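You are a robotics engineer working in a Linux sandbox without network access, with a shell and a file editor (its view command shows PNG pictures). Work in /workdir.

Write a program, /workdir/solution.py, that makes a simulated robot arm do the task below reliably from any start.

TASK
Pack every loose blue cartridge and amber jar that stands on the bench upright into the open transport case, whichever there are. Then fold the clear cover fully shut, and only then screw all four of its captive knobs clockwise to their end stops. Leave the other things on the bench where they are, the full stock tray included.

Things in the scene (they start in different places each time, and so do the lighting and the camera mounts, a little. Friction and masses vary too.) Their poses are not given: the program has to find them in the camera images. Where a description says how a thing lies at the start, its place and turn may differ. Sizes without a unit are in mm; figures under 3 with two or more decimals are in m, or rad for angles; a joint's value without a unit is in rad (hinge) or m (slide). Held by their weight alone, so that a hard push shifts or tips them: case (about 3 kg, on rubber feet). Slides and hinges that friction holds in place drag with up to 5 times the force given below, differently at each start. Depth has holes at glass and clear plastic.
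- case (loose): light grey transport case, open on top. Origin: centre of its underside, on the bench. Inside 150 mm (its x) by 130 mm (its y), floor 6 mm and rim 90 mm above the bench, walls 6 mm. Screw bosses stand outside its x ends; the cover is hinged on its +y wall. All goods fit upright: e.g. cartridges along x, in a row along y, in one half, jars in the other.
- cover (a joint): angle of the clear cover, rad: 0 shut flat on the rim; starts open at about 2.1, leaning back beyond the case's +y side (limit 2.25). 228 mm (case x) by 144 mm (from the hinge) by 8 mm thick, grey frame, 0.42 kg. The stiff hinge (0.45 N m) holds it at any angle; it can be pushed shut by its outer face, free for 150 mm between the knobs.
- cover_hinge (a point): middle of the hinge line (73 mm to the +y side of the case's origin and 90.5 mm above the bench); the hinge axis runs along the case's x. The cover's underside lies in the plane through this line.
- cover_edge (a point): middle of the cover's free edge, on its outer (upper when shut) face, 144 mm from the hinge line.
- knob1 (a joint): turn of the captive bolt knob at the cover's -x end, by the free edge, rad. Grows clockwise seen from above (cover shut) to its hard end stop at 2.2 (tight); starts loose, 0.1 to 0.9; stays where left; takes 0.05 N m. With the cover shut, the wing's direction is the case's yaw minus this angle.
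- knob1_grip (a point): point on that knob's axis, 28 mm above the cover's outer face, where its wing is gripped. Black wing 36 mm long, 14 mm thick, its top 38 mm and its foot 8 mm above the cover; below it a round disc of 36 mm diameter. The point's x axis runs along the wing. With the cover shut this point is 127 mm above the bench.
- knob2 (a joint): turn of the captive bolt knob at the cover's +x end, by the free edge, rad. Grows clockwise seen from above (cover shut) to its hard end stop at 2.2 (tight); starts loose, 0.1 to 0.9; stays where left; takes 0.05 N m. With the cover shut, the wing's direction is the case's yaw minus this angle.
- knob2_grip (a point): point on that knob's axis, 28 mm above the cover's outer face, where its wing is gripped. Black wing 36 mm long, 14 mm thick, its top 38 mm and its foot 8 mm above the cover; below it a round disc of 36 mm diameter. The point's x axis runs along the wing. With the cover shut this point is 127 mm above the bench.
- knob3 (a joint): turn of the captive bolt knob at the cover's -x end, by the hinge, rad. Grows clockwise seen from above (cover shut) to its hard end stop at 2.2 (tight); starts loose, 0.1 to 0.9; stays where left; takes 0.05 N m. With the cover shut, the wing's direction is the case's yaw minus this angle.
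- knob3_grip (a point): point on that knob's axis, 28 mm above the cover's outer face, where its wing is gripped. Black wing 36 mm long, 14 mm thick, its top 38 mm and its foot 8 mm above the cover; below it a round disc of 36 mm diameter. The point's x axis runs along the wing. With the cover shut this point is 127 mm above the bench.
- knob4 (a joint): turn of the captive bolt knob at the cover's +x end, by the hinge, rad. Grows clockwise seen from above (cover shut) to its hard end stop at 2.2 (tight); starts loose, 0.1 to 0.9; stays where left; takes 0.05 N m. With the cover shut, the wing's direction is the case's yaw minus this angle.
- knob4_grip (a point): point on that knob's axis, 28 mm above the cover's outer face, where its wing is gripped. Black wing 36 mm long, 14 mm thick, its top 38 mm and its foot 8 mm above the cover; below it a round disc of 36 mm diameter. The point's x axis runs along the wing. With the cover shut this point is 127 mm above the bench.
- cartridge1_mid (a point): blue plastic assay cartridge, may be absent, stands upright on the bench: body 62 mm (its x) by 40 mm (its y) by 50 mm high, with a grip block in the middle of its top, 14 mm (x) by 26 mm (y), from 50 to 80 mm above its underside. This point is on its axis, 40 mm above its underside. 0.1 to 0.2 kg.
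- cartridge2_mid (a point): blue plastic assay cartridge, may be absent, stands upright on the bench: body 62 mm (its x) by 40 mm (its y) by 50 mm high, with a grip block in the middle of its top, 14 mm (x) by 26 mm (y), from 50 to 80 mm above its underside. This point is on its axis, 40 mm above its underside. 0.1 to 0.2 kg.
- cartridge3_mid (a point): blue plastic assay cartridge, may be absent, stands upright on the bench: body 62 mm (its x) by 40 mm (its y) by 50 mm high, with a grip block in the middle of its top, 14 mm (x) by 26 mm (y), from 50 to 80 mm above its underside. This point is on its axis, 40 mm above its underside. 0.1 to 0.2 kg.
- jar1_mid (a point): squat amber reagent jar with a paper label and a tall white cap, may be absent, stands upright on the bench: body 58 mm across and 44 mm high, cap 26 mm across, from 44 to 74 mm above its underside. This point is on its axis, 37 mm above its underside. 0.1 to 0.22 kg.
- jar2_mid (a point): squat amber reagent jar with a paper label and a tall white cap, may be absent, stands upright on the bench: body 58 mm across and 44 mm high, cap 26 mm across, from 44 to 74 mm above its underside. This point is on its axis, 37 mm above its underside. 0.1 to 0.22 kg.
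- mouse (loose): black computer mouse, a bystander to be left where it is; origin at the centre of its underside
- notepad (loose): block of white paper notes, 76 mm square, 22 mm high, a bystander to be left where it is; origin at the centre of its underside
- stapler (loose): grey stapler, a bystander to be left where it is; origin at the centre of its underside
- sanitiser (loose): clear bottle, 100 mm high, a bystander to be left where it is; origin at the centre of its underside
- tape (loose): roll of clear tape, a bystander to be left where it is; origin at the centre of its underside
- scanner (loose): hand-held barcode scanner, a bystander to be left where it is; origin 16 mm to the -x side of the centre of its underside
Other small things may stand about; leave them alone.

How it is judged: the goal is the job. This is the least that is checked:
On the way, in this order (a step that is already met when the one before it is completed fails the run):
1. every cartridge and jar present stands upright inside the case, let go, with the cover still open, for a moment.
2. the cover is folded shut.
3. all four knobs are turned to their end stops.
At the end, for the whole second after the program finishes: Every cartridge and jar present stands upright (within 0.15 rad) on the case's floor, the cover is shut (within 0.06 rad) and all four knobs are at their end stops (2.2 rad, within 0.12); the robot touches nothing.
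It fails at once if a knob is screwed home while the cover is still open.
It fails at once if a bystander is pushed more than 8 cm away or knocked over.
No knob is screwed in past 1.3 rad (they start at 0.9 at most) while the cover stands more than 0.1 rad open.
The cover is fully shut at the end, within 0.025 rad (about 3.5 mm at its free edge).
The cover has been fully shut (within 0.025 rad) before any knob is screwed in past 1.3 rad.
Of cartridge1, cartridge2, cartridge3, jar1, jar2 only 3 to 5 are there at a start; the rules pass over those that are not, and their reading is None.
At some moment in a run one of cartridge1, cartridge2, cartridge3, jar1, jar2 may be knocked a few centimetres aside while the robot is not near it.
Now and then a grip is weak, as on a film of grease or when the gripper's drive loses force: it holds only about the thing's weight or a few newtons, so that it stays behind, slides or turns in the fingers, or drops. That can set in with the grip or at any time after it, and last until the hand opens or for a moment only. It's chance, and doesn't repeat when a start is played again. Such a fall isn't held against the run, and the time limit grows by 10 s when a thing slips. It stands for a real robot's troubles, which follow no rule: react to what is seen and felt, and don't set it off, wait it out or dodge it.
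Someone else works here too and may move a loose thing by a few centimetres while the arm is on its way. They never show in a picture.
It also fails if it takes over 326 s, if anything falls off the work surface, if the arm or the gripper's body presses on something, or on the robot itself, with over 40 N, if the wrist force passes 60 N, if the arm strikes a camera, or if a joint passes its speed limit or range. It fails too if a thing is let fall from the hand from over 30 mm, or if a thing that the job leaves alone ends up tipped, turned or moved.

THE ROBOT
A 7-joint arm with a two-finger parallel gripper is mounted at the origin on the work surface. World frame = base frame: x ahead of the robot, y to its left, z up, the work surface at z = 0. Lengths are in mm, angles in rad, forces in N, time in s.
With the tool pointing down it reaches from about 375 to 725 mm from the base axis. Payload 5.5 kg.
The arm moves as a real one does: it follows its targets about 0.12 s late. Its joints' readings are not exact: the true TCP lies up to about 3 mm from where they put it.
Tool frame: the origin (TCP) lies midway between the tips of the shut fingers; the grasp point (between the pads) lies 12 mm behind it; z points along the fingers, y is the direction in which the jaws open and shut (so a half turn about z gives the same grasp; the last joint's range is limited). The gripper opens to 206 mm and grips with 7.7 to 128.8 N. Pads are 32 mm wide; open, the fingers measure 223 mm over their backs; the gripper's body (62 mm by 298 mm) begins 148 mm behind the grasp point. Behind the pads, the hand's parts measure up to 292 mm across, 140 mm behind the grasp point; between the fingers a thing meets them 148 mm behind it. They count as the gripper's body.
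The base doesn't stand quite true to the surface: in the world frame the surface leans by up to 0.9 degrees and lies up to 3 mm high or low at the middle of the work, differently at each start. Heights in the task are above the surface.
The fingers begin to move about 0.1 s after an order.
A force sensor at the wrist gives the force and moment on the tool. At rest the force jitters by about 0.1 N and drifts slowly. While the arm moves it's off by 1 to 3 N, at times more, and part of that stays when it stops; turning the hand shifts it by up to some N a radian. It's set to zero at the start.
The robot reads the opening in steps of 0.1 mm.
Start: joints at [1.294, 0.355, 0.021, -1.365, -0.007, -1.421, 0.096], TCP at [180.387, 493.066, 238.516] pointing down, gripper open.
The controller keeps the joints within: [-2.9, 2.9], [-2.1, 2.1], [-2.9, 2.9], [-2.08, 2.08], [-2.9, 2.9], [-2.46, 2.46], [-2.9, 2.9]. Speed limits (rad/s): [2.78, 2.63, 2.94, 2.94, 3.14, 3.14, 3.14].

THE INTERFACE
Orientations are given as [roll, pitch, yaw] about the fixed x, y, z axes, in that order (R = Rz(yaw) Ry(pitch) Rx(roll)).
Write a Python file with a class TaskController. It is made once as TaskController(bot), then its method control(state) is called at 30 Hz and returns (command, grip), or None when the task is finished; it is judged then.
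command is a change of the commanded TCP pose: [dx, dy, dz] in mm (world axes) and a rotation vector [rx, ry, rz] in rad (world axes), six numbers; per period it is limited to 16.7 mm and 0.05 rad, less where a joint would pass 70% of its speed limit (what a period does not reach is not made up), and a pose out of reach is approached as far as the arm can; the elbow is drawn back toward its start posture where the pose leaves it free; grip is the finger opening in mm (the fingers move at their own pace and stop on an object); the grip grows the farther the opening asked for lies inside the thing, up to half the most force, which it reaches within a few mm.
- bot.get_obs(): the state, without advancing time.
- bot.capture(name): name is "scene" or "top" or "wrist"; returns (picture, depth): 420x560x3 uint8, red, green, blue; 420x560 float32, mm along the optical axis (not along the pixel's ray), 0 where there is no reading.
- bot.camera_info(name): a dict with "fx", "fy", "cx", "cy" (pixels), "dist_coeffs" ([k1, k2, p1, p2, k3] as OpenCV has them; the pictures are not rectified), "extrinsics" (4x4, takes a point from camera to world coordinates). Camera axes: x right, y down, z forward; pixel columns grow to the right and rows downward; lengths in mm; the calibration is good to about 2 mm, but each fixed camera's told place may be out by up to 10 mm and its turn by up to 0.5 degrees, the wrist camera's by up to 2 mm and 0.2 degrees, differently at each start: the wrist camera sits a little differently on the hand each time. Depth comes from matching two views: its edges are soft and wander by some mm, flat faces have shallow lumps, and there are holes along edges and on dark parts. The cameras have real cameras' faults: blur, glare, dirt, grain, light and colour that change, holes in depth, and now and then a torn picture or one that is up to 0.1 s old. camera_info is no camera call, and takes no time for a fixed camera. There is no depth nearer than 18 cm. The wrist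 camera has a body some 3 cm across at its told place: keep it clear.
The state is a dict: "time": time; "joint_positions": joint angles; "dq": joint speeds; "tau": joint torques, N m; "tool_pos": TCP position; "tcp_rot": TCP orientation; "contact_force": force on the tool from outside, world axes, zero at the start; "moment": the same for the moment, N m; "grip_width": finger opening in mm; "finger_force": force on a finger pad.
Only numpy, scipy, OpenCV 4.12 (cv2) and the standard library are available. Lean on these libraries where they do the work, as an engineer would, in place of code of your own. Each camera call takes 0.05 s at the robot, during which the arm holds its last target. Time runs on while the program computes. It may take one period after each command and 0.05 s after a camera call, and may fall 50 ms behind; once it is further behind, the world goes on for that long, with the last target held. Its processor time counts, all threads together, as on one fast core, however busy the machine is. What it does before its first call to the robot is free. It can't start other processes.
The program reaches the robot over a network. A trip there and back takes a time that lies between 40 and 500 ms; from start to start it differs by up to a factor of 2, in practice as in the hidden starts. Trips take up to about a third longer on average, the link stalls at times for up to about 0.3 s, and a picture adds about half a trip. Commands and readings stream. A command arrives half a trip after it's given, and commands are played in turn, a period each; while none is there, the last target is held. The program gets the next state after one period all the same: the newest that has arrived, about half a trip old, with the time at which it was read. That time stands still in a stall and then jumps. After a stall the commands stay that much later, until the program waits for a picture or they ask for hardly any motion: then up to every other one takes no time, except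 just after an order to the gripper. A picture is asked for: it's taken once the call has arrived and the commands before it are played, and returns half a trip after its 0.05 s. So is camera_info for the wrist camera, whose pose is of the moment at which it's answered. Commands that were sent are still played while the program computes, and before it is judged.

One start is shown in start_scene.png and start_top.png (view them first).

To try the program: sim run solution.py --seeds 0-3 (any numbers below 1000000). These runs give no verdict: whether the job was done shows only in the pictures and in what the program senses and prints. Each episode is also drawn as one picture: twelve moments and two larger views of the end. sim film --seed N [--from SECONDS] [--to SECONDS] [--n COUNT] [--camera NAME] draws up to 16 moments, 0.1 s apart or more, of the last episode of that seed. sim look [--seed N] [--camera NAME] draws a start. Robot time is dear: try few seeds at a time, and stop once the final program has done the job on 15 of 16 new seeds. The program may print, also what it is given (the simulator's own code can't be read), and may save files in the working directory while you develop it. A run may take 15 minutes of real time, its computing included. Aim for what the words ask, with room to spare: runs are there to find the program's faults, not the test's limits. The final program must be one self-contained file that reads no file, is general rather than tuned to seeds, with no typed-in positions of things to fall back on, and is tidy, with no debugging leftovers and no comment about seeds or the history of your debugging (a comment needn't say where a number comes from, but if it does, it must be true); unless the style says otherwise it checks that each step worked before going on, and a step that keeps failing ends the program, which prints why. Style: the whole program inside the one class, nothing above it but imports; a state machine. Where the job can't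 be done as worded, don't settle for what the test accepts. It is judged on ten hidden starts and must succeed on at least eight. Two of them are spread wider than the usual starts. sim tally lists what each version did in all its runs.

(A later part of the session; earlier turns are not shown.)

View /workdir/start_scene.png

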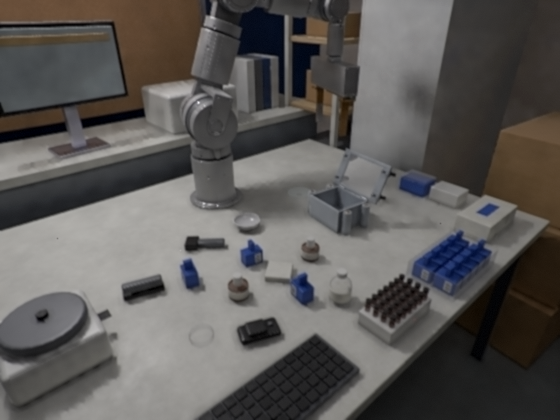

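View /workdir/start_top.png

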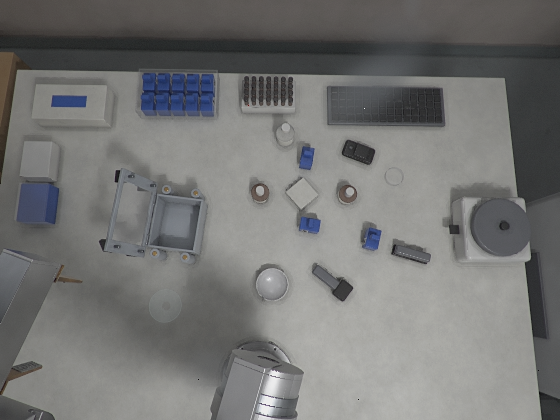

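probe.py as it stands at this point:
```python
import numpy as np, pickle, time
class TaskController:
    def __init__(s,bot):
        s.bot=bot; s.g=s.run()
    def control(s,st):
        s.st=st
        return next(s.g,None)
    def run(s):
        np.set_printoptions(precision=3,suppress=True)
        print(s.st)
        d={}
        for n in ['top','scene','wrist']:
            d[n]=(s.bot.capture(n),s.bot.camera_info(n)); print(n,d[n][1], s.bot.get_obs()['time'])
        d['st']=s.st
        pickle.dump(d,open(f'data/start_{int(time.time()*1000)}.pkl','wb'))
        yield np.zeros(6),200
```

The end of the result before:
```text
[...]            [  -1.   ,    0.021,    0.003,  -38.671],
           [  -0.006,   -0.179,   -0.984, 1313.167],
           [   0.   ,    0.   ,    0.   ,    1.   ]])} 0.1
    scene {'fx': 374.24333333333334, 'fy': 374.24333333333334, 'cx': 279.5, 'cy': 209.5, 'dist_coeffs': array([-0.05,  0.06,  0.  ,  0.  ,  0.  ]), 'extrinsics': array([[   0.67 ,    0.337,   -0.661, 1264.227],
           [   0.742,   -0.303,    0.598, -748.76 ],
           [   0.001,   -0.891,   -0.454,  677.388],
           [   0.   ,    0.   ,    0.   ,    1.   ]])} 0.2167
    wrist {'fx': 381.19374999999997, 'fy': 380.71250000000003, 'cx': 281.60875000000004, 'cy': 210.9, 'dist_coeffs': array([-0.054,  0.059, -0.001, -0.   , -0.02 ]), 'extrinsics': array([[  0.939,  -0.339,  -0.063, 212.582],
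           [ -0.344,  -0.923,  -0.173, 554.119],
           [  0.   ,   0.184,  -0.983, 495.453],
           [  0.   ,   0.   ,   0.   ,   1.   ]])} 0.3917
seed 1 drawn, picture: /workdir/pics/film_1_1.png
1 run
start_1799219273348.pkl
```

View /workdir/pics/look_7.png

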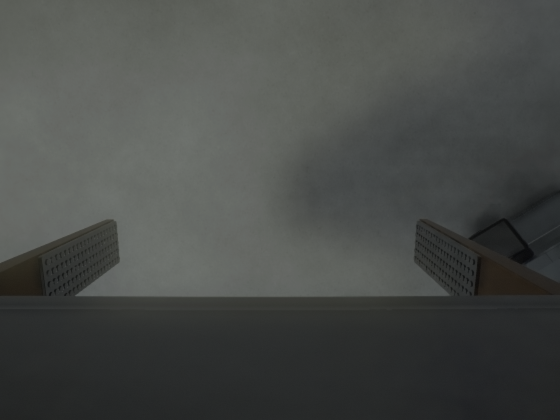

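```bash
cd /workdir; cat > u.py <<'E'
import numpy as np, cv2, pickle, glob
np.set_printoptions(precision=3,suppress=True,linewidth=160)
def cloud(dep,info):
    K=np.array([[info['fx'],0,info['cx']],[0,info['fy'],info['cy']],[0,0,1]])
    v,u=np.mgrid[:420,:560]
    n=cv2.undistortPoints(np.stack([u,v],-1).reshape(-1,1,2).astype(np.float32),K,np.array(info['dist_coeffs'])).reshape(420,560,2)
    P=np.dstack([n*dep[...,None],dep]); E=np.array(info['extrinsics'])
    return P@E[:3,:3].T+E[:3,3]
def hcol(z,dep,lo=-10,hi=130):
    c=cv2.applyColorMap(np.clip((z-lo)/(hi-lo)*255,0,255).astype(np.uint8),cv2.COLORMAP_TURBO); c[dep==0]=0; return c
E
python3 -c "
from u import *
d=pickle.load(open(glob.glob('data/start*')[0],'rb'))
o=[]
for n in ['top','scene']:
    (im,dep),info=d[n];P=cloud(dep,info);o.append(np.hstack([im[...,::-1],hcol(P[...,2],dep)]))
    if n=='top':
        for uv in [(175,217),(350,202),(380,192),(320,152),(385,222),(180,100),(48,210),(490,220),(20,90),(500,80),(540,400)]: print(uv,P[uv[1],uv[0]])
cv2.imwrite('pics/m.png',cv2.resize(np.vstack(o),None,fx=1.6,fy=1.6,interpolation=cv2.INTER_CUBIC))"
```

View /workdir/pics/m.png

```text
(175, 217) [486.067 312.39   -6.913]
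(350, 202) [ 513.846 -261.232   47.603]
(380, 192) [ 544.204 -358.717   49.135]
(320, 152) [ 679.182 -170.565   58.251]
(385, 222) [ 445.889 -366.716   54.991]
(180, 100) [868.45  288.014  61.876]
(48, 210) [ 263.213  -38.671 1313.167]
(490, 220) [ 438.83  -673.136  100.45 ]
(20, 90) [1010.747  950.198 -118.631]
(500, 80) [ 263.213  -38.671 1313.167]
(540, 400) [-102.945 -817.442   -5.096]
```

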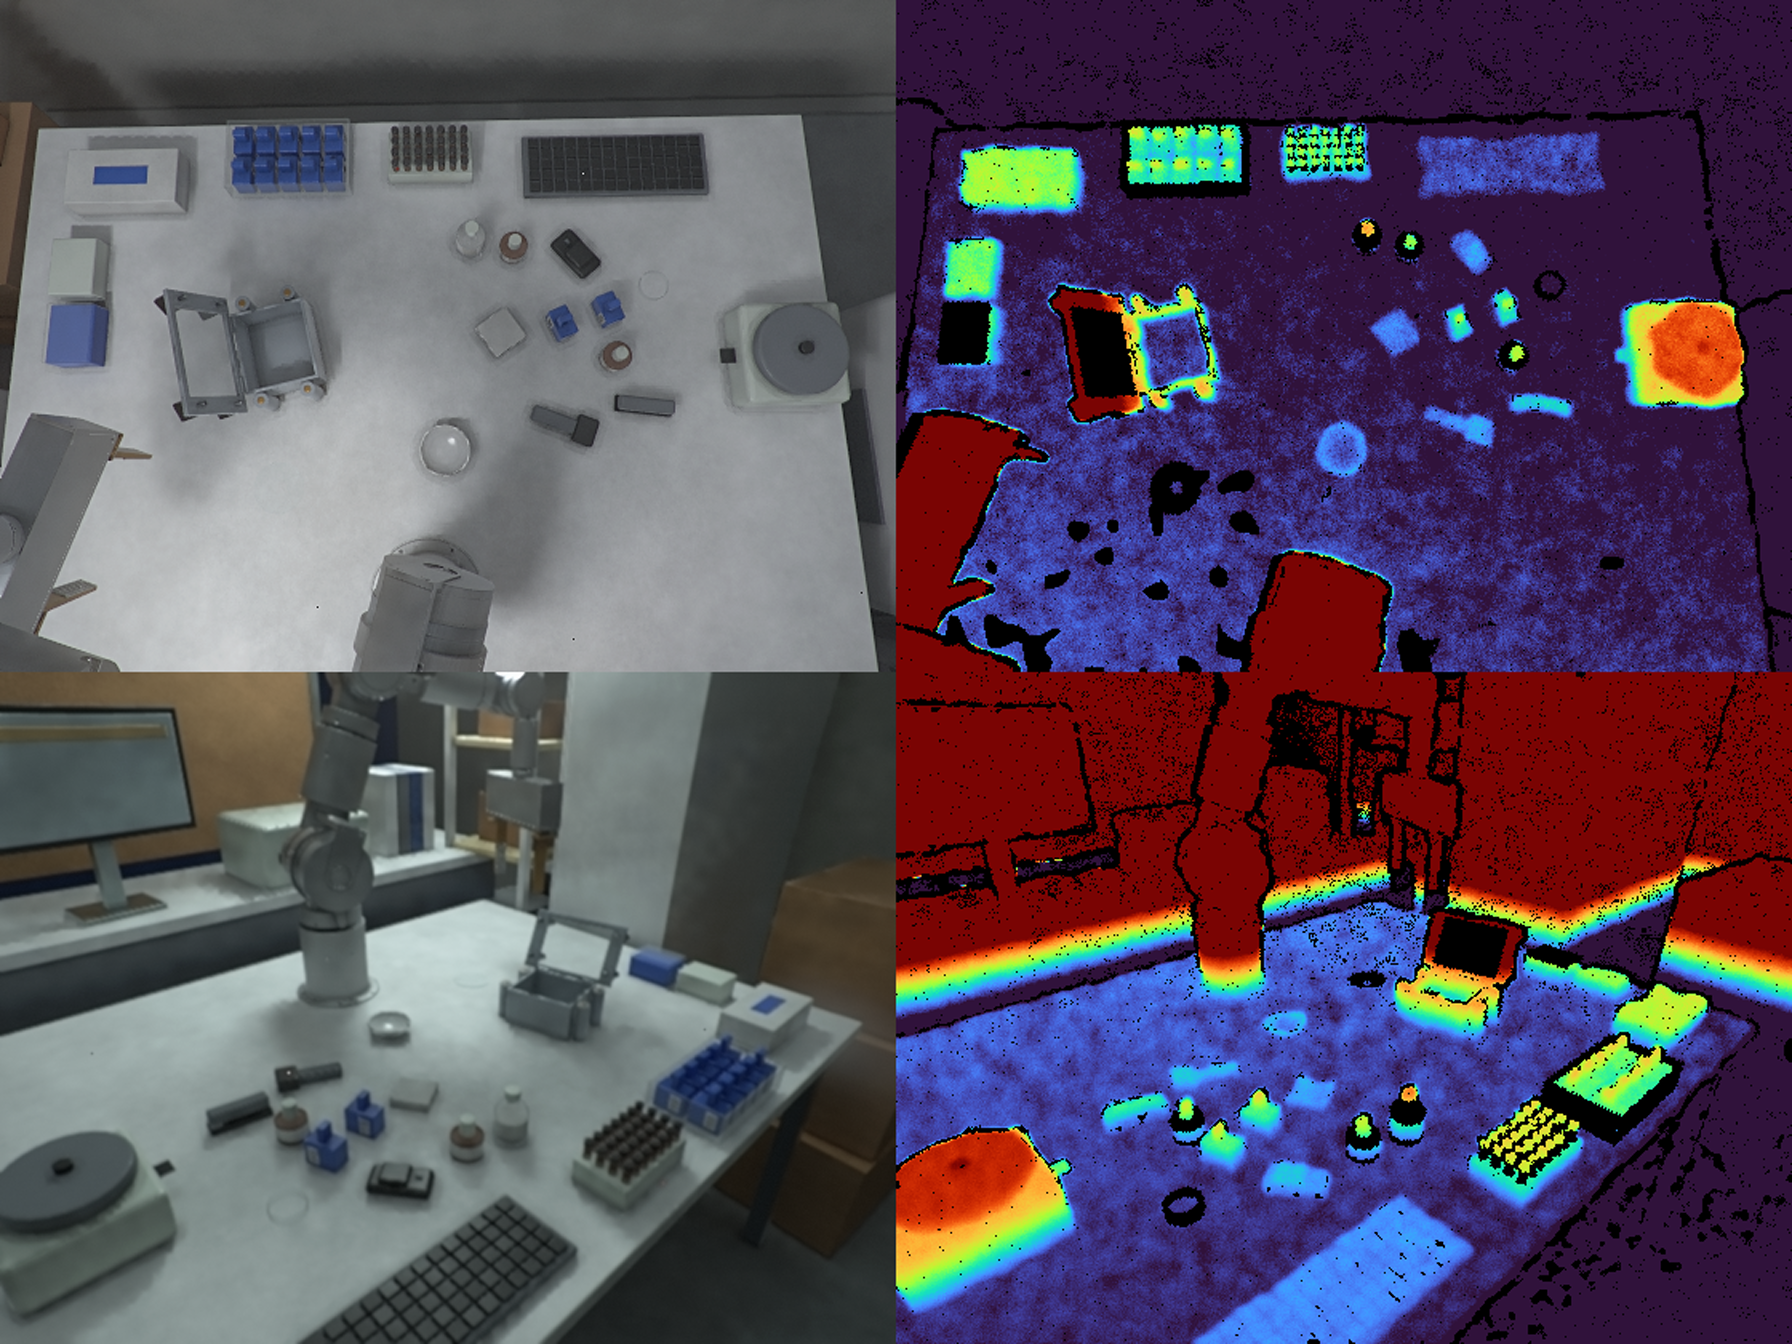

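```bash
cd /workdir; cat > probe.py <<'E'
import numpy as np, pickle, time
from scipy.spatial.transform import Rotation as Ro
class TaskController:
    def __init__(s,bot):
        s.bot=bot; s.g=s.run(); s.log=[]; s.grip=206; s.shots={}
    def control(s,st):
        s.st=st
        r=next(s.g,None)
        s.log.append((st,s.p.copy(),s.yaw,s.grip))
        return r
    def move(s,p,yaw=None,v=250,w=1.2):
        p=np.array(p,float); yaw=s.yaw if yaw is None else yaw
        p0,y0=s.p.copy(),s.yaw
        n=int(30*max(1.5*np.linalg.norm(p-p0)/v,1.5*abs(yaw-y0)/w,0.3))+1
        for i in range(1,n+1):
            t=i/n;t=t*t*(3-2*t)
            q=p0+(p-p0)*t;y=y0+(yaw-y0)*t
            c=np.r_[q-s.p,0,0,y-s.yaw];s.p,s.yaw=q,y
            yield c,s.grip
    def wait(s,t):
        for i in range(int(t*30)): yield np.zeros(6),s.grip
    def shot(s,name,cams=('wrist',)):
        yield from s.wait(.7)
        for c in cams: s.shots[name+'_'+c]=(s.bot.capture(c),s.bot.camera_info(c),s.st)
        print(name,s.st['time'],s.st['tool_pos']-s.p,s.st['tcp_rot'],s.st['joint_positions'],s.st['contact_force'],s.st['moment'],s.st['grip_width'])
    def run(s):
        np.set_printoptions(precision=3,suppress=True,linewidth=200)
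        s.p=np.array(s.st['tool_pos']);s.yaw=s.st['tcp_rot'][2]
        s.grip=50
        yield from s.move([180,493,280])
        yield from s.move([486,305,260],1.77)
        yield from s.shot('case260')
        yield from s.move([486,305,180])
        yield from s.shot('case180',('wrist','scene'))
        yield from s.move([486,305,120])
        yield from s.shot('case120')
        yield from s.move([486,305,180])
        yield from s.move([486,305,180],1.77-np.pi)
        yield from s.shot('case180r')
        yield from s.move([486,305,120])
        yield from s.shot('case120r')
        yield from s.move([486,305,180])
        yield from s.move([514,-261,180])
        yield from s.shot('cart180')
        yield from s.move([514,-261,115])
        yield from s.shot('cart115',('wrist','scene'))
        yield from s.move([446,-367,115],0)
        yield from s.shot('jar115')
        s.grip=0
        yield from s.move([679,-170,160],0)
        yield from s.shot('jar160',('wrist','scene'))
        yield from s.move([380,-100,200],0.5)
        yield from s.shot('near')
        pickle.dump((s.shots,s.log),open('data/p1.pkl','wb'))
E
sim run probe.py --seeds 1; python3 -c "
from u import *
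S,L=pickle.load(open('data/p1.pkl','rb'))
o=[]
for n in S:
    (im,dep),info,st=S[n]
    if 'wrist' not in n: continue
    P=cloud(dep,info);o.append(np.hstack([im[...,::-1],hcol(P[...,2],dep)]))
cv2.imwrite('pics/m.png',np.vstack([np.hstack(o[i:i+2]) for i in range(0,10,2)]))"
```

View /workdir/pics/m.png

```text
seed 1: ran (28.08 s)
  peaks (forces smoothed over 0.04 s; joint_speed as a share of its limit): {'wrist_N': 3.81, 'joint_speed': 0.41}
  printed:
    case260 3.175 [0.132 0.822 0.488] [ 3.141 -0.     1.772] [ 0.61   0.455  0.056 -1.152 -0.025 -1.535 -1.111] [ 0.862  1.493 -0.119] [-0.002 -0.008 -0.014] 49.98
    case180 4.5417 [ 0.336  0.17  -0.039] [-3.141  0.001  1.77 ] [ 0.62   0.486  0.035 -1.327 -0.017 -1.33  -1.115] [ 0.608  1.306 -0.471] [0.004 0.001 0.   ] 49.98
    case120 5.9 [0.565 0.983 1.586] [ 3.14  -0.001  1.77 ] [ 0.628  0.527  0.023 -1.428 -0.012 -1.184 -1.118] [0.659 1.321 0.18 ] [ 0.002  0.004 -0.007] 49.98
    case180r 11.075 [-0.066  0.192  0.376] [ 3.141 -0.    -1.372] [ 0.772  0.559 -0.224 -1.25   0.121 -1.346  1.925] [-3.57   3.341 -0.087] [ 0.035  0.023 -0.064] 49.98
    case120r 12.3167 [2.067 1.717 1.308] [-3.138  0.001 -1.371] [ 0.731  0.577 -0.146 -1.372  0.085 -1.195  1.949] [-3.883  3.366  0.455] [ 0.057 -0.001 -0.081] 49.98
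    cart180 16.9833 [ 0.01   0.538 -0.28 ] [ 3.14   0.001 -1.371] [-0.356  0.515 -0.053 -1.292  0.027 -1.337  0.963] [-4.406  3.153  0.19 ] [ 0.034  0.053 -0.07 ] 49.98
    cart115 18.2583 [1.011 0.578 0.43 ] [-3.14   0.001 -1.372] [-0.367  0.554 -0.034 -1.409  0.02  -1.179  0.968] [-3.798  2.947  0.076] [ 0.009  0.05  -0.068] 49.98
    jar115 20.9833 [0.505 0.224 0.703] [ 3.141 -0.001  0.001] [-0.712  0.508  0.162 -1.469 -0.085 -1.17  -0.537] [-2.842  0.073 -0.108] [ 0.023  0.037 -0.006] 49.98
    jar160 23.725 [-0.34  -1.252  1.089] [ 3.139 -0.    -0.001] [-0.288  0.753  0.256 -0.897 -0.177 -1.508 -0.087] [-3.191  0.047 -0.197] [ 0.012  0.051 -0.015] 0.441
    near 26.5833 [-0.1    0.381  0.573] [ 3.142 -0.     0.5  ] [-0.134  0.098 -0.003 -1.805  0.    -1.238 -0.638] [-1.313 -0.566 -0.242] [0.002 0.016 0.012] 0.441
seed 1 drawn, picture: /workdir/pics/film_2_1.png
1 run
```

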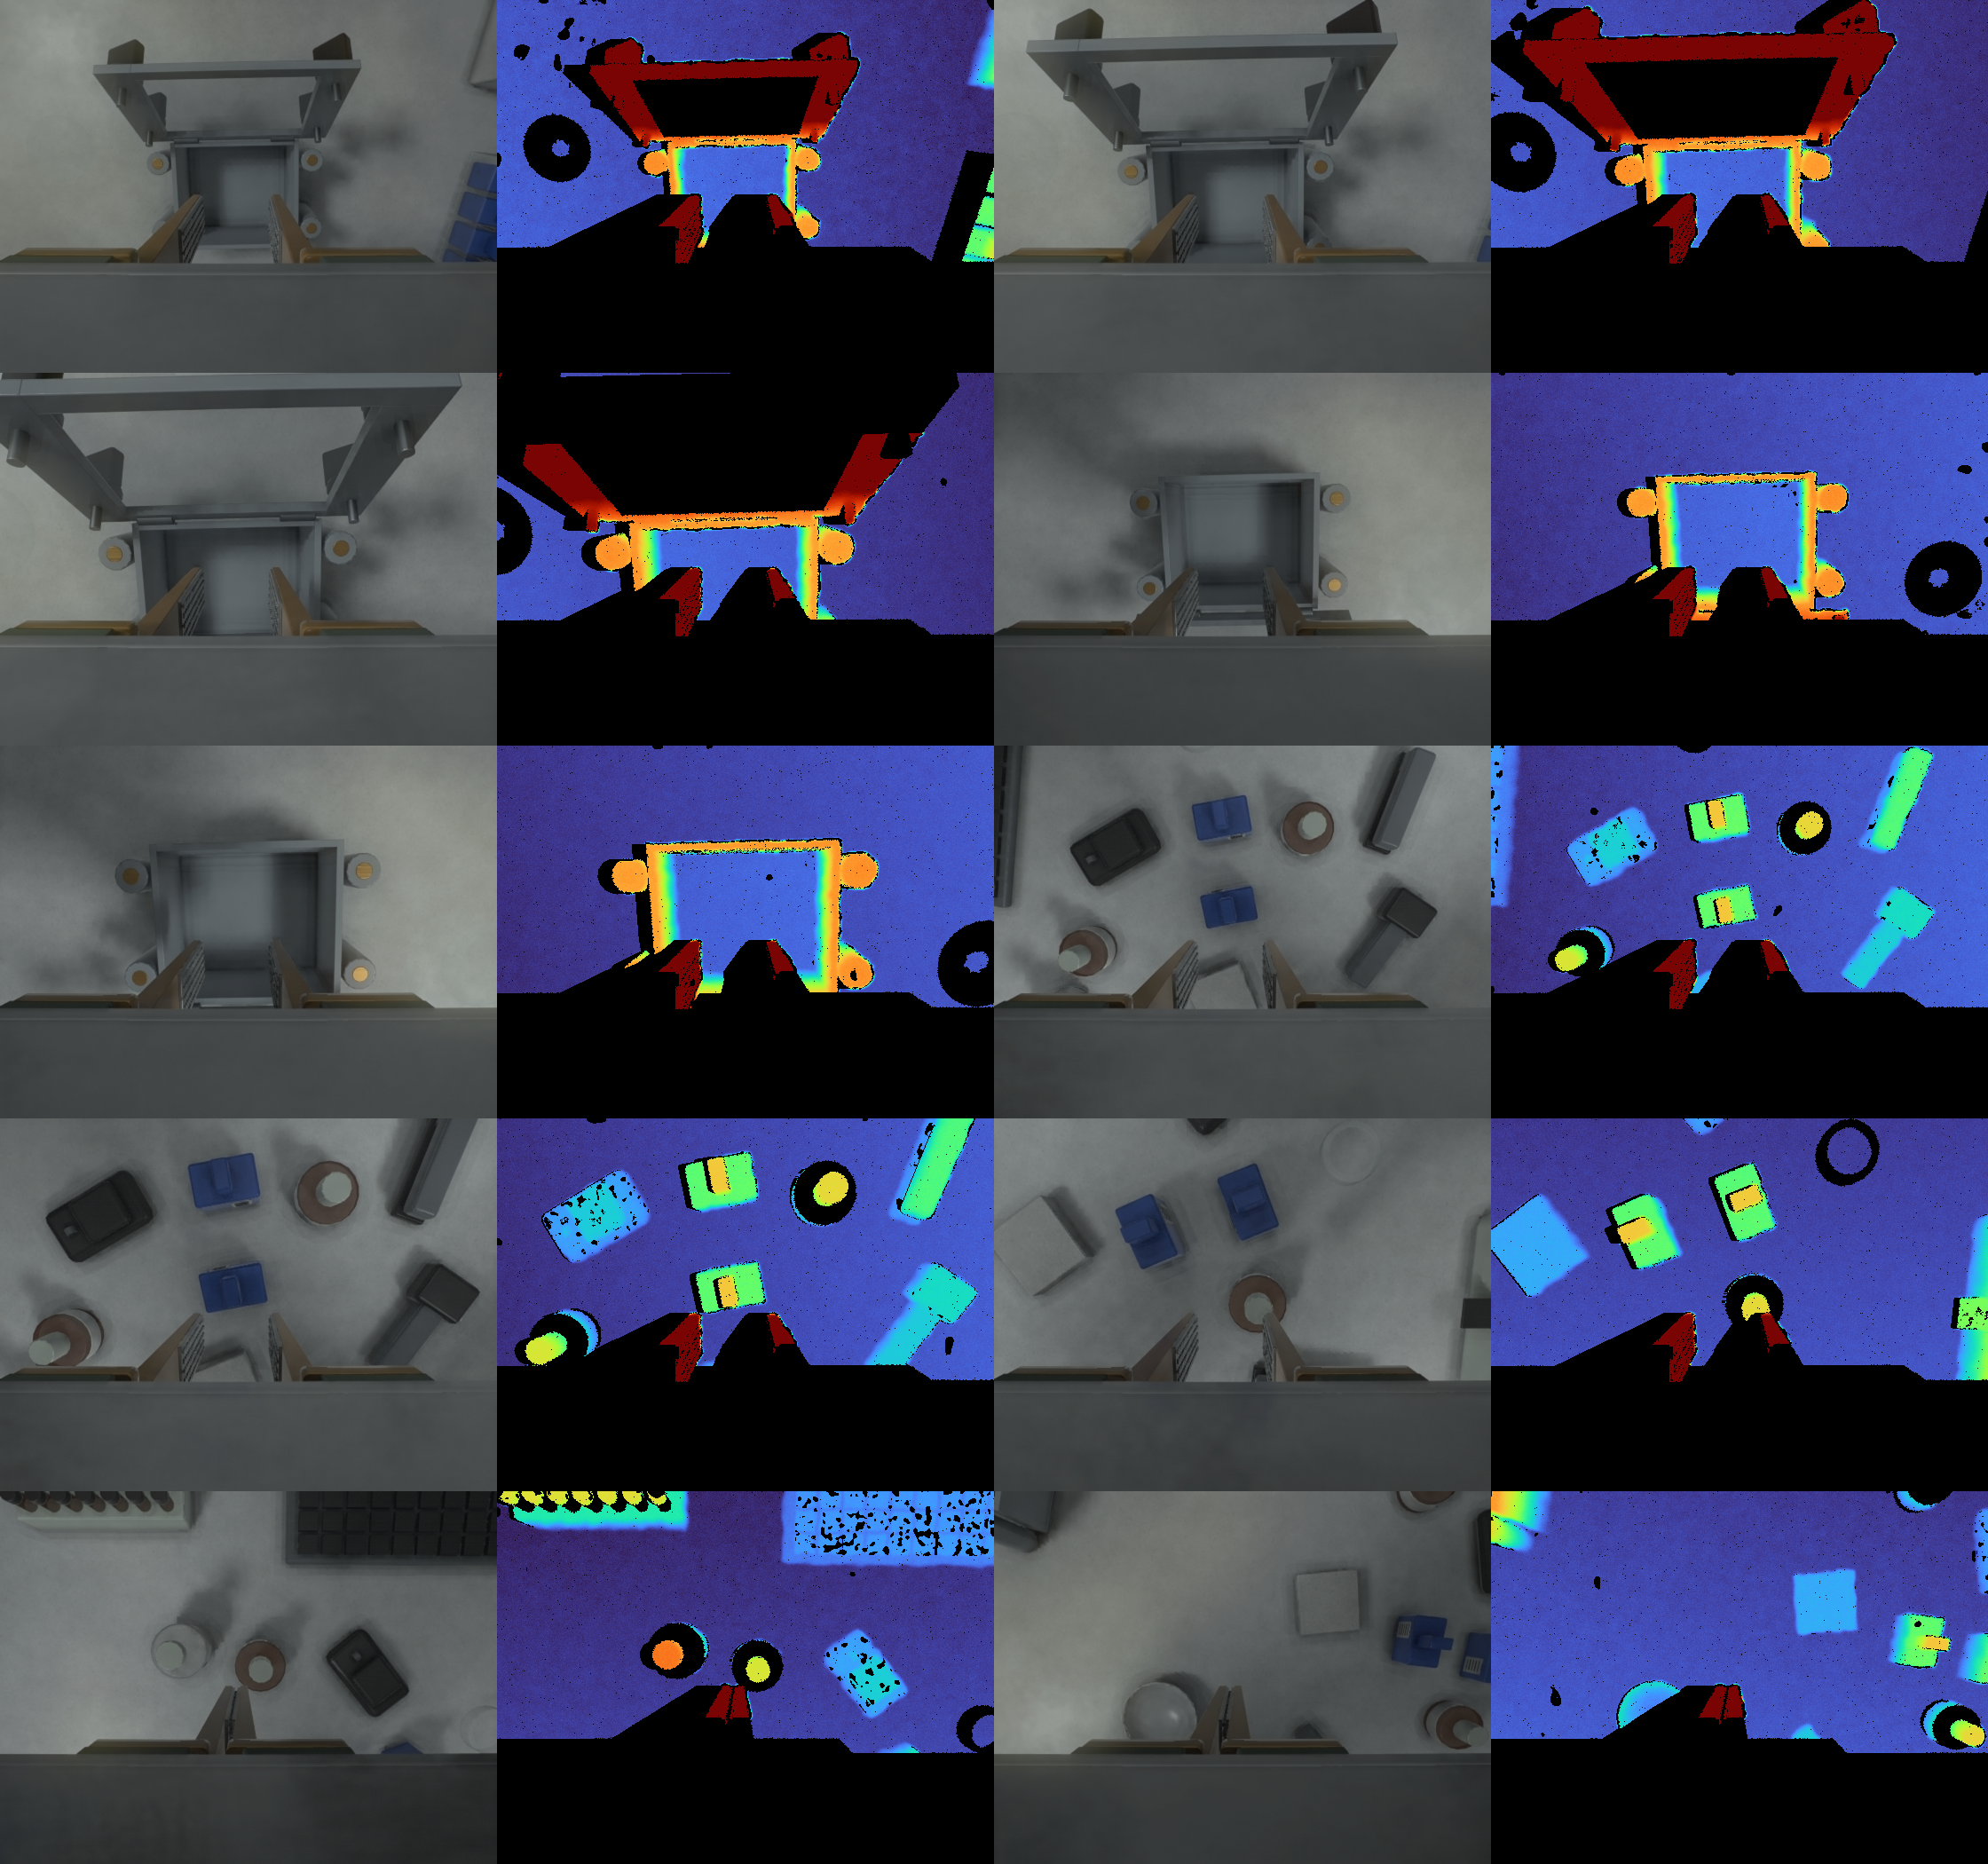

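```bash
cd /workdir; cat > a1.py <<'E'
from u import *
S,L=pickle.load(open('data/p1.pkl','rb'))
def plane(P,dep):
    m=(dep>0)&(np.abs(P[...,2])<20);Q=P[m][::7];A=np.c_[Q[:,:2]-[500,0],np.ones(len(Q))];k=np.ones(len(Q),bool)
    for t in [10,6,4,3,2,2]:
        c=np.linalg.lstsq(A[k],Q[k,2],rcond=None)[0];r=Q[:,2]-A@c;k=np.abs(r)<t
    return c,r[k].std()
for n in S:
    (im,dep),info,st=S[n]
    if 'wrist' not in n: continue
    P=cloud(dep,info);c,s=plane(P,dep);H=P[...,2]-((P[...,0]-500)*c[0]+P[...,1]*c[1]+c[2])
    print(n,c*[1000,1000,1],s,'bench under tcp',(st['tool_pos'][0]-500)*c[0]+st['tool_pos'][1]*c[1]+c[2])
    if 'case' in n:
        f=cv2.GaussianBlur(im.astype(np.float32),(0,0),1)
        w=(f[...,0]-f[...,2])/(f.sum(2)+10)
        N,lab,stt,cen=cv2.connectedComponentsWithStats((w>0.08).astype(np.uint8))
        for i in range(1,N):
            if 60<stt[i,4]<500:
                m=(lab==i)&(dep>0)
                r=cloud(np.ones_like(dep),info)[lab==i].mean(0)-info['extrinsics'][:3,3];o=info['extrinsics'][:3,3]
                z=89+(486-500)*c[0]+305*c[1]+c[2]
                print('   ',stt[i,4],cen[i],o+r*(z-o[2])/r[2],np.median(H[m]) if m.any() else None, im[lab==i].mean(0))
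    else:
        print('   ',[ (np.median(H[(dep>0)&(abs(H-h)<4)]).round(1)) for h in (50,74,80)])
im=[S[k][0][0][...,::-1] for k in ['case120r_wrist','cart115_wrist','cart115_scene','jar160_scene']]
im=[cv2.convertScaleAbs(i,alpha=1.6) for i in im[:2]]+im[2:]
cv2.imwrite('pics/m.png',cv2.resize(np.vstack([np.hstack(im[:2]),np.hstack(im[2:])]),None,fx=1.7,fy=1.7,interpolation=cv2.INTER_CUBIC))
for st,p,y,g in L[95:200:3]: print(round(st['time'],2),st['tool_pos']-p,p[2],st['contact_force'],st['moment'])
E
python3 a1.py
```

View /workdir/pics/m.png

```text
case260_wrist [-12.175  -7.466   2.231] 0.8919256057792644 bench under tcp 0.1165440300337961
    141 [388.369  52.596] [576.04  487.859  89.124] 197.04912588460218 [39.44  37.078 28.773]
    65 [154.985  55.477] [331.432 435.641  89.124] 190.6775303514873 [52.877 52.369 39.585]
    95 [351.274 180.137] [568.176 346.307  89.124] 91.20715173596076 [76.526 64.979 45.011]
    109 [177.294 184.156] [376.16  303.009  89.124] 91.19987034281067 [100.89   87.817  59.899]
    83 [350.458 256.711] [588.063 258.403  89.124] 91.03651392426384 [74.265 62.952 43.88 ]
case180_wrist [-12.125  -7.176   2.209] 0.8290087658155078 bench under tcp 0.18470445032383953
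    287 [112.976  26.69 ] [320.689 440.099  89.19 ] 189.40410049648784 [50.035 49.338 36.244]
    155 [367.477 187.665] [568.142 347.235  89.19 ] 91.44306782217348 [81.303 68.381 46.555]
    176 [153.938 192.966] [375.812 303.594  89.19 ] 90.96110034938636 [107.125  92.523  61.614]
case120_wrist [-13.118  -7.873   1.891] 0.7721019753110184 bench under tcp -0.34196138737609116
    225 [383.836 197.187] [567.864 347.744  88.673] 91.27077559826799 [85.382 71.24  47.533]
    250 [128.48  203.932] [375.32  303.759  88.673] 91.29368714719593 [111.684  95.7    62.584]
case180r_wrist [-12.84   -4.063   1.344] 0.819334872699711 bench under tcp 0.28466891606382405
    185 [385.805 141.195] [397.682 218.998  89.285] 90.86871438321586 [117.049 100.249  66.849]
    163 [167.601 146.46 ] [590.178 262.521  89.285] 91.20850133553218 [61.595 52.344 34.429]
    185 [383.281 238.724] [377.662 307.728  89.285] 90.74256970108593 [149.259 128.13   88.578]
    137 [175.153 242.723] [570.148 350.443  89.285] None [75.693 63.299 42.883]
case120r_wrist [-14.573  -5.143   1.055] 0.7743414893557564 bench under tcp -0.3484836358189214
    285 [409.853 140.765] [396.396 218.349  88.69 ] 91.26014682646601 [131.168 110.842  73.779]
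    246 [147.26  146.915] [589.038 261.758  88.69 ] 91.23567431116717 [62.39  52.711 34.431]
    276 [405.308 257.12 ] [376.47  307.183  88.69 ] 91.0585856145312 [176.453 150.069 102.543]
    199 [157.402 261.598] [569.036 349.751  88.69 ] None [79.754 66.799 44.884]
cart180_wrist [-16.382  -2.427   0.387] 0.818291871967516 bench under tcp 0.7900605662013749
    [np.float64(49.8), np.float64(74.0), np.float64(79.6)]
cart115_wrist [-16.841  -2.586  -0.197] 0.7841778001047491 bench under tcp 0.22338765692528278
    [np.float64(49.8), np.float64(73.9), np.float64(79.8)]
jar115_wrist [-19.178  -2.572  -0.766] 0.775042082865907 bench under tcp 1.203073917133477
    [np.float64(50.0), np.float64(74.3), np.float64(79.7)]
jar160_wrist [-17.503  -3.754   0.188] 0.8141116829758046 bench under tcp -2.2963492079426615
    [np.float64(46.5), np.float64(74.0), np.float64(79.6)]
near_wrist [-17.708  -5.066  -0.7  ] 0.8466032809722039 bench under tcp 1.931837814001076
    [np.float64(49.8), np.float64(73.6), np.float64(79.7)]
3.14 [0.027 0.904 0.505] 260.0 [ 0.772  1.585 -0.221] [-0.006 -0.007 -0.006]
3.41 [0.529 0.665 8.738] 251.68 [0.853 1.442 0.018] [ 0.003 -0.016 -0.009]
3.51 [ 0.318  0.484 28.355] 231.84 [0.512 1.836 1.353] [ 0.015 -0.007 -0.008]
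3.61 [ 2.17   2.141 45.255] 208.16 [1.426 2.099 2.026] [ 0.071 -0.043 -0.017]
3.71 [ 3.268  1.284 45.965] 188.32 [1.411 1.96  0.982] [ 0.057 -0.025 -0.027]
3.81 [ 1.821 -2.737 29.38 ] 180.0 [ 1.169  0.823 -1.038] [-0.04  -0.018 -0.005]
3.91 [-0.702 -4.905  8.451] 180.0 [ 0.111  1.277 -2.801] [ 0.004 -0.01  -0.019]
4.01 [-2.047 -4.953 -0.695] 180.0 [-0.124  1.129 -3.145] [-0.037  0.052 -0.008]
4.11 [-0.796 -2.755 -0.746] 180.0 [ 1.417  1.746 -0.627] [ 0.005 -0.013 -0.015]
4.21 [ 0.059 -1.216 -0.164] 180.0 [ 1.223  1.223 -0.318] [ 0.019 -0.017 -0.017]
4.31 [ 0.195 -0.359 -0.028] 180.0 [ 0.989  1.294 -0.29 ] [-0.001 -0.009 -0.014]
4.41 [ 0.195  0.031 -0.043] 180.0 [ 0.556  1.449 -0.036] [ 0.013  0.002 -0.009]
4.51 [ 0.302  0.147 -0.043] 180.0 [ 0.722  1.279 -0.414] [ 0.009 -0.003 -0.004]
4.9 [ 0.472  0.266 10.909] 169.045830202855 [ 0.61   1.295 -0.165] [-0.01  -0.008 -0.007]
5.0 [ 1.684  1.205 33.843] 145.92036063110444 [-0.199  0.351  1.561] [-0.061  0.077 -0.013]
5.1 [ 5.851  5.021 47.803] 125.22915101427498 [1.999 2.463 3.667] [ 0.067 -0.077 -0.01 ]
5.2 [ 5.173  5.122 32.298] 120.0 [1.328 2.084 0.798] [ 0.039 -0.041 -0.024]
5.3 [0.546 1.454 9.676] 120.0 [ 0.451  0.685 -3.106] [-0.025  0.022 -0.013]
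5.4 [-2.109 -0.624  0.753] 120.0 [ 0.123  0.416 -1.986] [-0.054  0.093 -0.008]
5.5 [-0.78   0.296  0.834] 120.0 [0.955 0.959 0.032] [-0.005 -0.023 -0.011]
5.6 [0.341 0.953 1.472] 120.0 [0.837 1.606 0.122] [ 0.007 -0.023 -0.009]
5.7 [0.557 0.989 1.587] 120.0 [ 0.767  1.261 -0.007] [-0.001 -0.006 -0.011]
5.8 [0.565 0.982 1.59 ] 120.0 [0.701 1.319 0.086] [-0.003 -0.017 -0.014]
5.9 [0.565 0.983 0.189] 121.39744552967693 [0.659 1.321 0.18 ] [ 0.002  0.004 -0.007]
6.17 [  0.296   0.792 -17.317] 138.03155522163786 [ 0.509  1.346 -0.142] [-0.003 -0.005 -0.014]
6.28 [  0.226   0.727 -40.36 ] 161.96844477836214 [ 1.837  2.451 -2.793] [ 0.125 -0.158 -0.014]
6.38 [ -3.377  -2.106 -45.117] 178.60255447032307 [-0.343  0.422 -3.424] [-0.142  0.052 -0.014]
6.47 [ -2.078   0.778 -22.73 ] 180.0 [ 1.278  1.052 -0.084] [-0.005  0.042 -0.03 ]
6.58 [ 2.378  5.127 -3.312] 180.0 [1.138 2.575 4.125] [ 0.093 -0.075 -0.017]
6.67 [2.656 4.832 0.815] 180.0 [1.03  1.404 1.185] [ 0.017 -0.016 -0.003]
6.78 [ 0.601  2.863 -0.132] 180.0 [ 0.723  1.158 -0.197] [-0.036  0.025 -0.01 ]
6.88 [-0.253  2.149 -0.434] 180.0 [ 0.99   2.148 -0.09 ] [ 0.067  0.028 -0.016]
6.97 [ 0.557 -0.251 -0.171] 180.0 [0.765 1.672 0.075] [ 0.011  0.014 -0.01 ]
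7.08 [ 1.234 -3.216  0.293] 180.0 [0.945 0.6   0.36 ] [-0.041 -0.042 -0.021]
7.17 [ 0.843 -3.908  0.614] 180.0 [ 0.225  1.059 -0.237] [-0.025  0.015  0.002]
```

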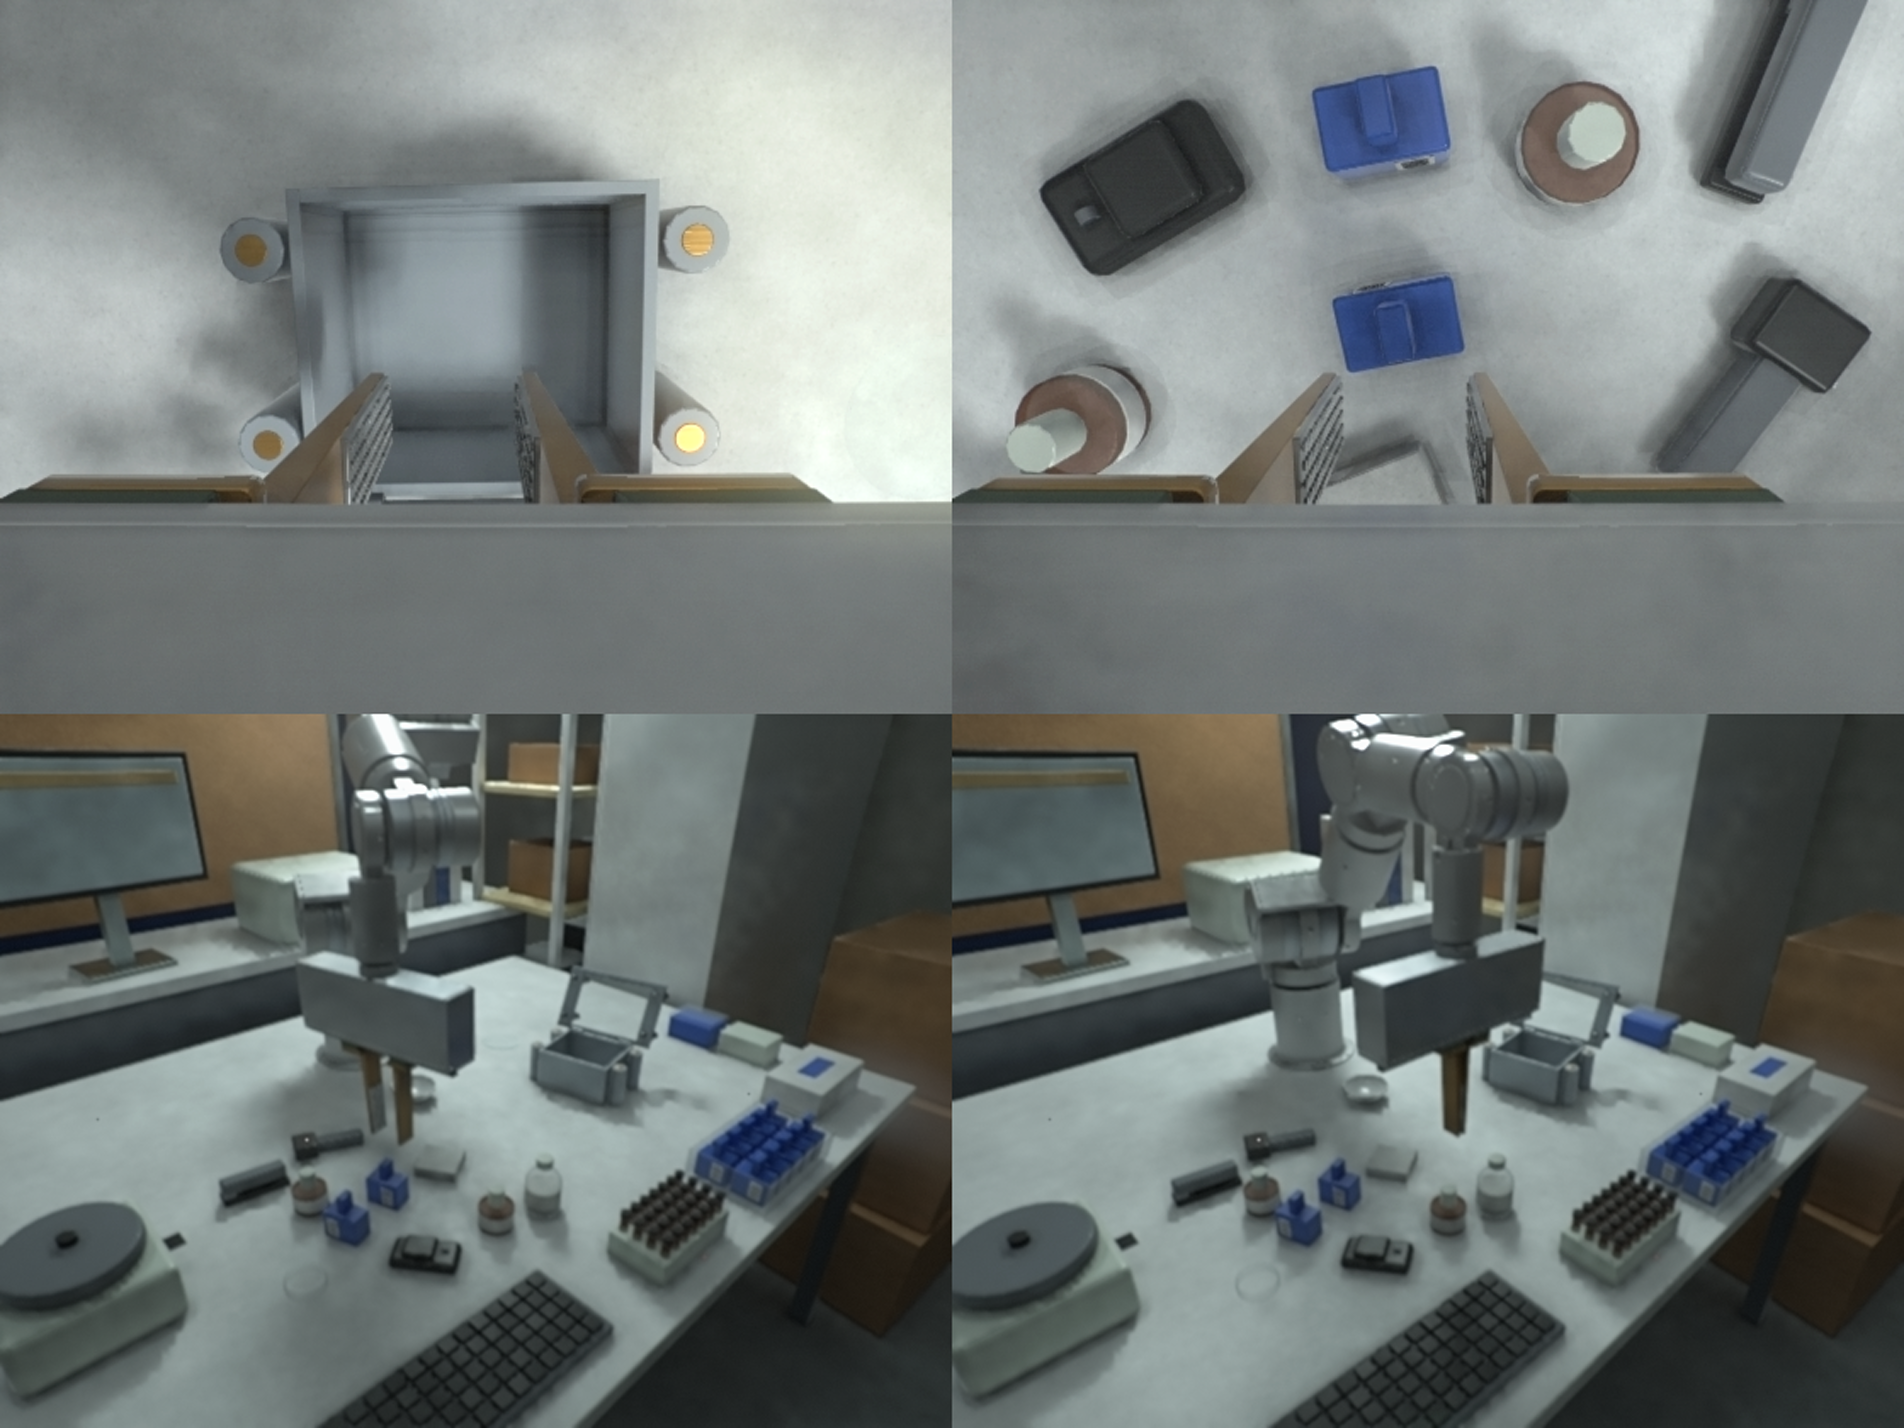

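```bash
cd /workdir; cat > probe.py <<'E'
import numpy as np, pickle, time
class TaskController:
    def __init__(s,bot): s.bot=bot
    def control(s,st):
        d={n:(s.bot.capture(n),s.bot.camera_info(n)) for n in ['top']}
        t=s.bot.get_obs()['time']; s.bot.camera_info('wrist'); print(t,s.bot.get_obs()['time'])
        pickle.dump(d,open(f'data/top_{int(time.time()*1000)}_{np.random.default_rng().integers(1e6)}.pkl','wb'))
E
sim run probe.py --seeds 2-12 | grep -v drawn | grep -v peaks | grep -v printed | paste - - ; cat > a2.py <<'E'
from u import *
S,L=pickle.load(open('data/p1.pkl','rb'))
o=[]
for n,pts in [('case120r_wrist',[[396.396,218.349],[589.038,261.758],[376.47,307.183],[569.036,349.751]]),('case260_wrist',[[396.0,214.5],[588.063,258.403],[376.16,303.009],[568.176,346.307]])]:
    (im,dep),info,st=S[n];pts=np.array(pts);c=pts.mean(0);d=pts[1]+pts[3]-pts[0]-pts[2];a=np.arctan2(d[1],d[0])
    E=info['extrinsics'];c=c+(E[:2,3]-c)*1/(E[2,3]-89)
    y,x=np.mgrid[90:-90:-.2,-125:125:.2]
    W=np.dstack([c[0]+x*np.cos(a)-y*np.sin(a),c[1]+x*np.sin(a)+y*np.cos(a),x*0+90]).reshape(-1,3)
    K=np.array([[info['fx'],0,info['cx']],[0,info['fy'],info['cy']],[0,0,1]])
    uv=cv2.projectPoints((W-E[:3,3])@E[:3,:3],np.zeros(3),np.zeros(3),K,info['dist_coeffs'])[0].reshape(x.shape+(2,)).astype(np.float32)
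    r=cv2.convertScaleAbs(cv2.remap(im[...,::-1].copy(),uv,None,cv2.INTER_CUBIC),alpha=1.7)
    f=lambda x,y:(int((x+125)*5),int((90-y)*5))
    cv2.rectangle(r,f(-75,-65),f(75,65),(0,0,255));cv2.rectangle(r,f(-81,-71),f(81,71),(0,0,255))
    for i in (-98,98):
        for j in (-45,45): cv2.circle(r,f(i,j),35,(0,0,255))
    o.append(r)
cv2.imwrite('pics/m.png',np.vstack(o))
E
python3 a2.py
```

View /workdir/pics/m.png

```text
seed 2: ran (1.45 s)	    0.0917 0.1333
seed 3: ran (1.45 s)	    0.0917 0.1333
seed 4: ran (1.48 s)	    0.1 0.1583
seed 5: ran (1.5 s)	    0.1167 0.1667
seed 6: ran (1.45 s)	    0.0917 0.1333
seed 7: ran (1.45 s)	    0.0917 0.1333
seed 8: ran (1.47 s)	    0.1 0.15
seed 9: ran (1.45 s)	    0.0917 0.1333
seed 10: ran (1.45 s)	    0.0917 0.1333
seed 11: ran (1.46 s)	    0.1 0.1417
seed 12: ran (1.45 s)	    0.0917 0.1333
11 run
```

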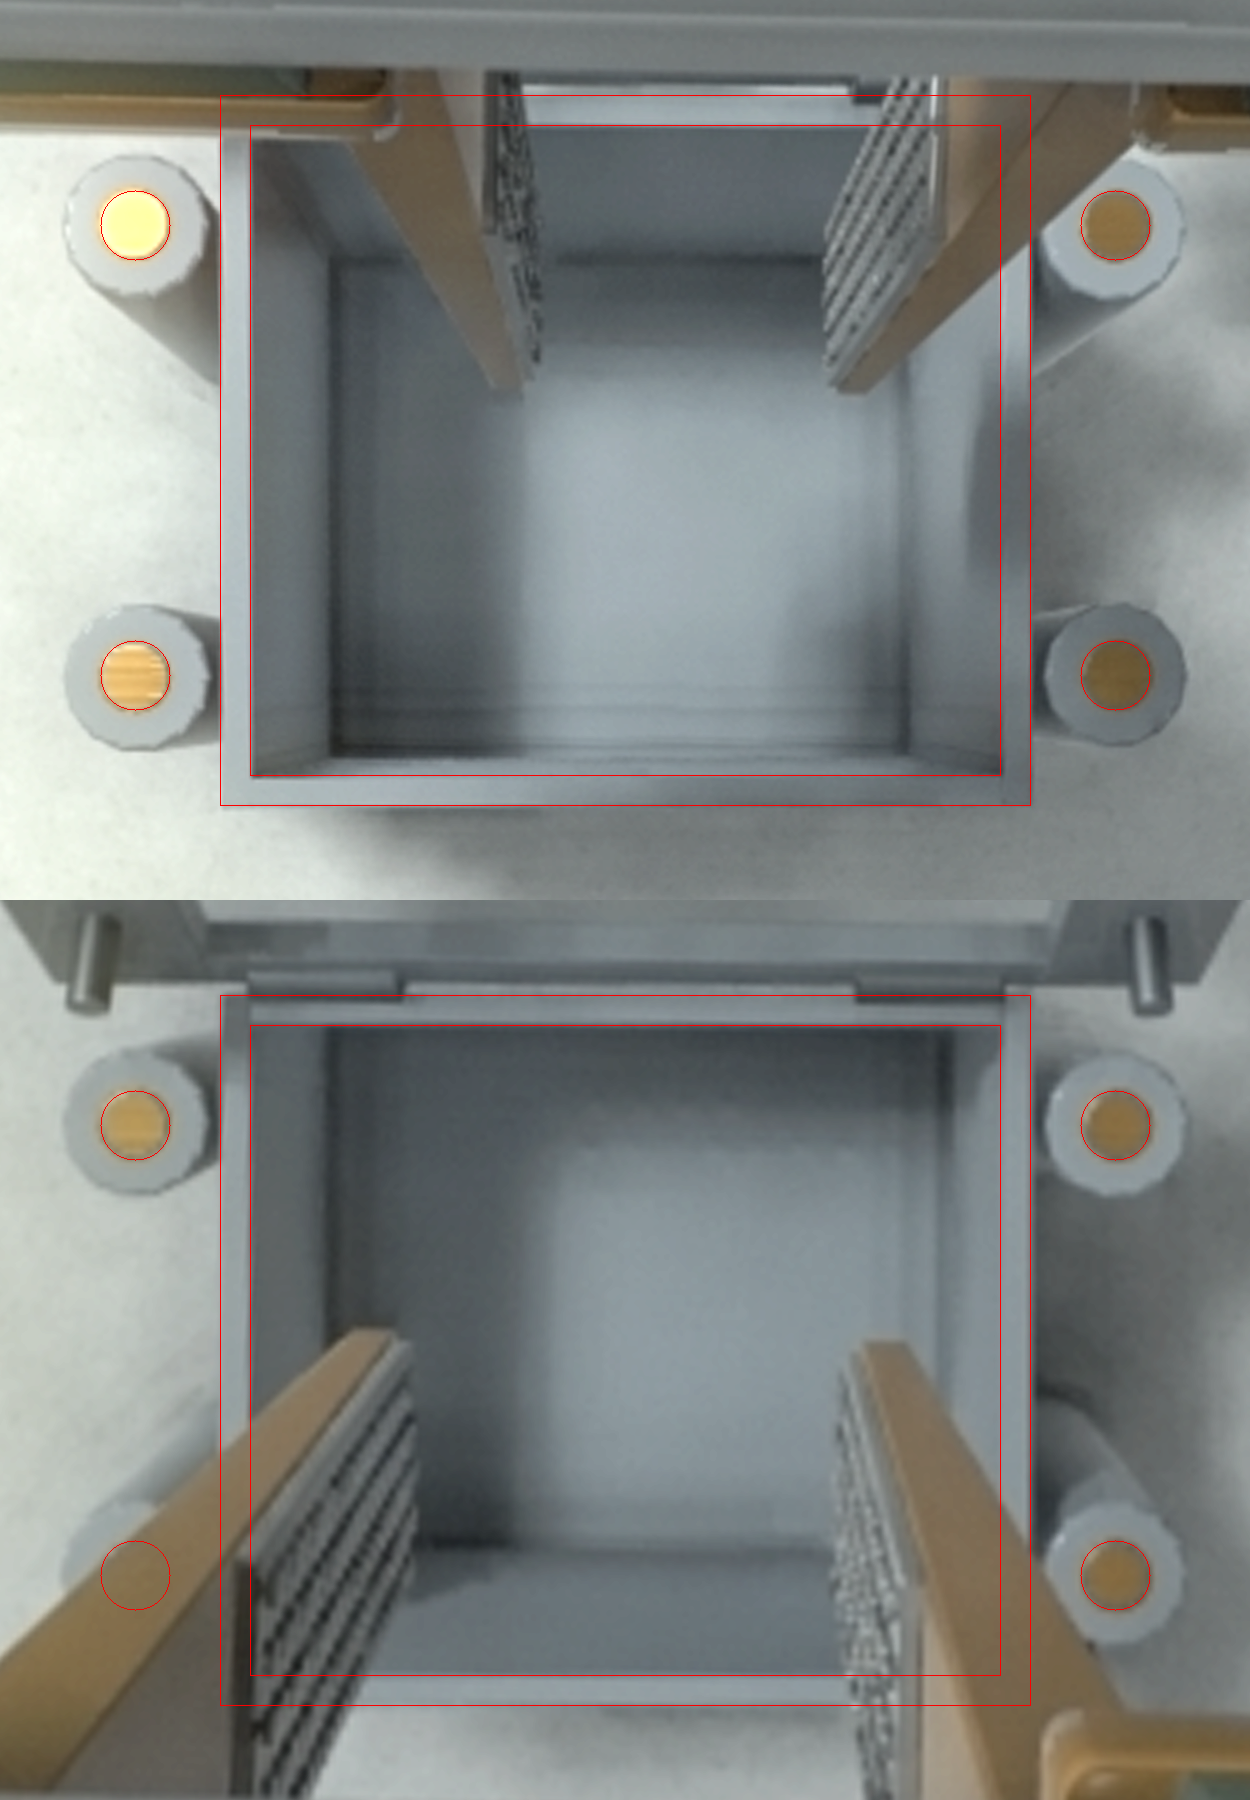

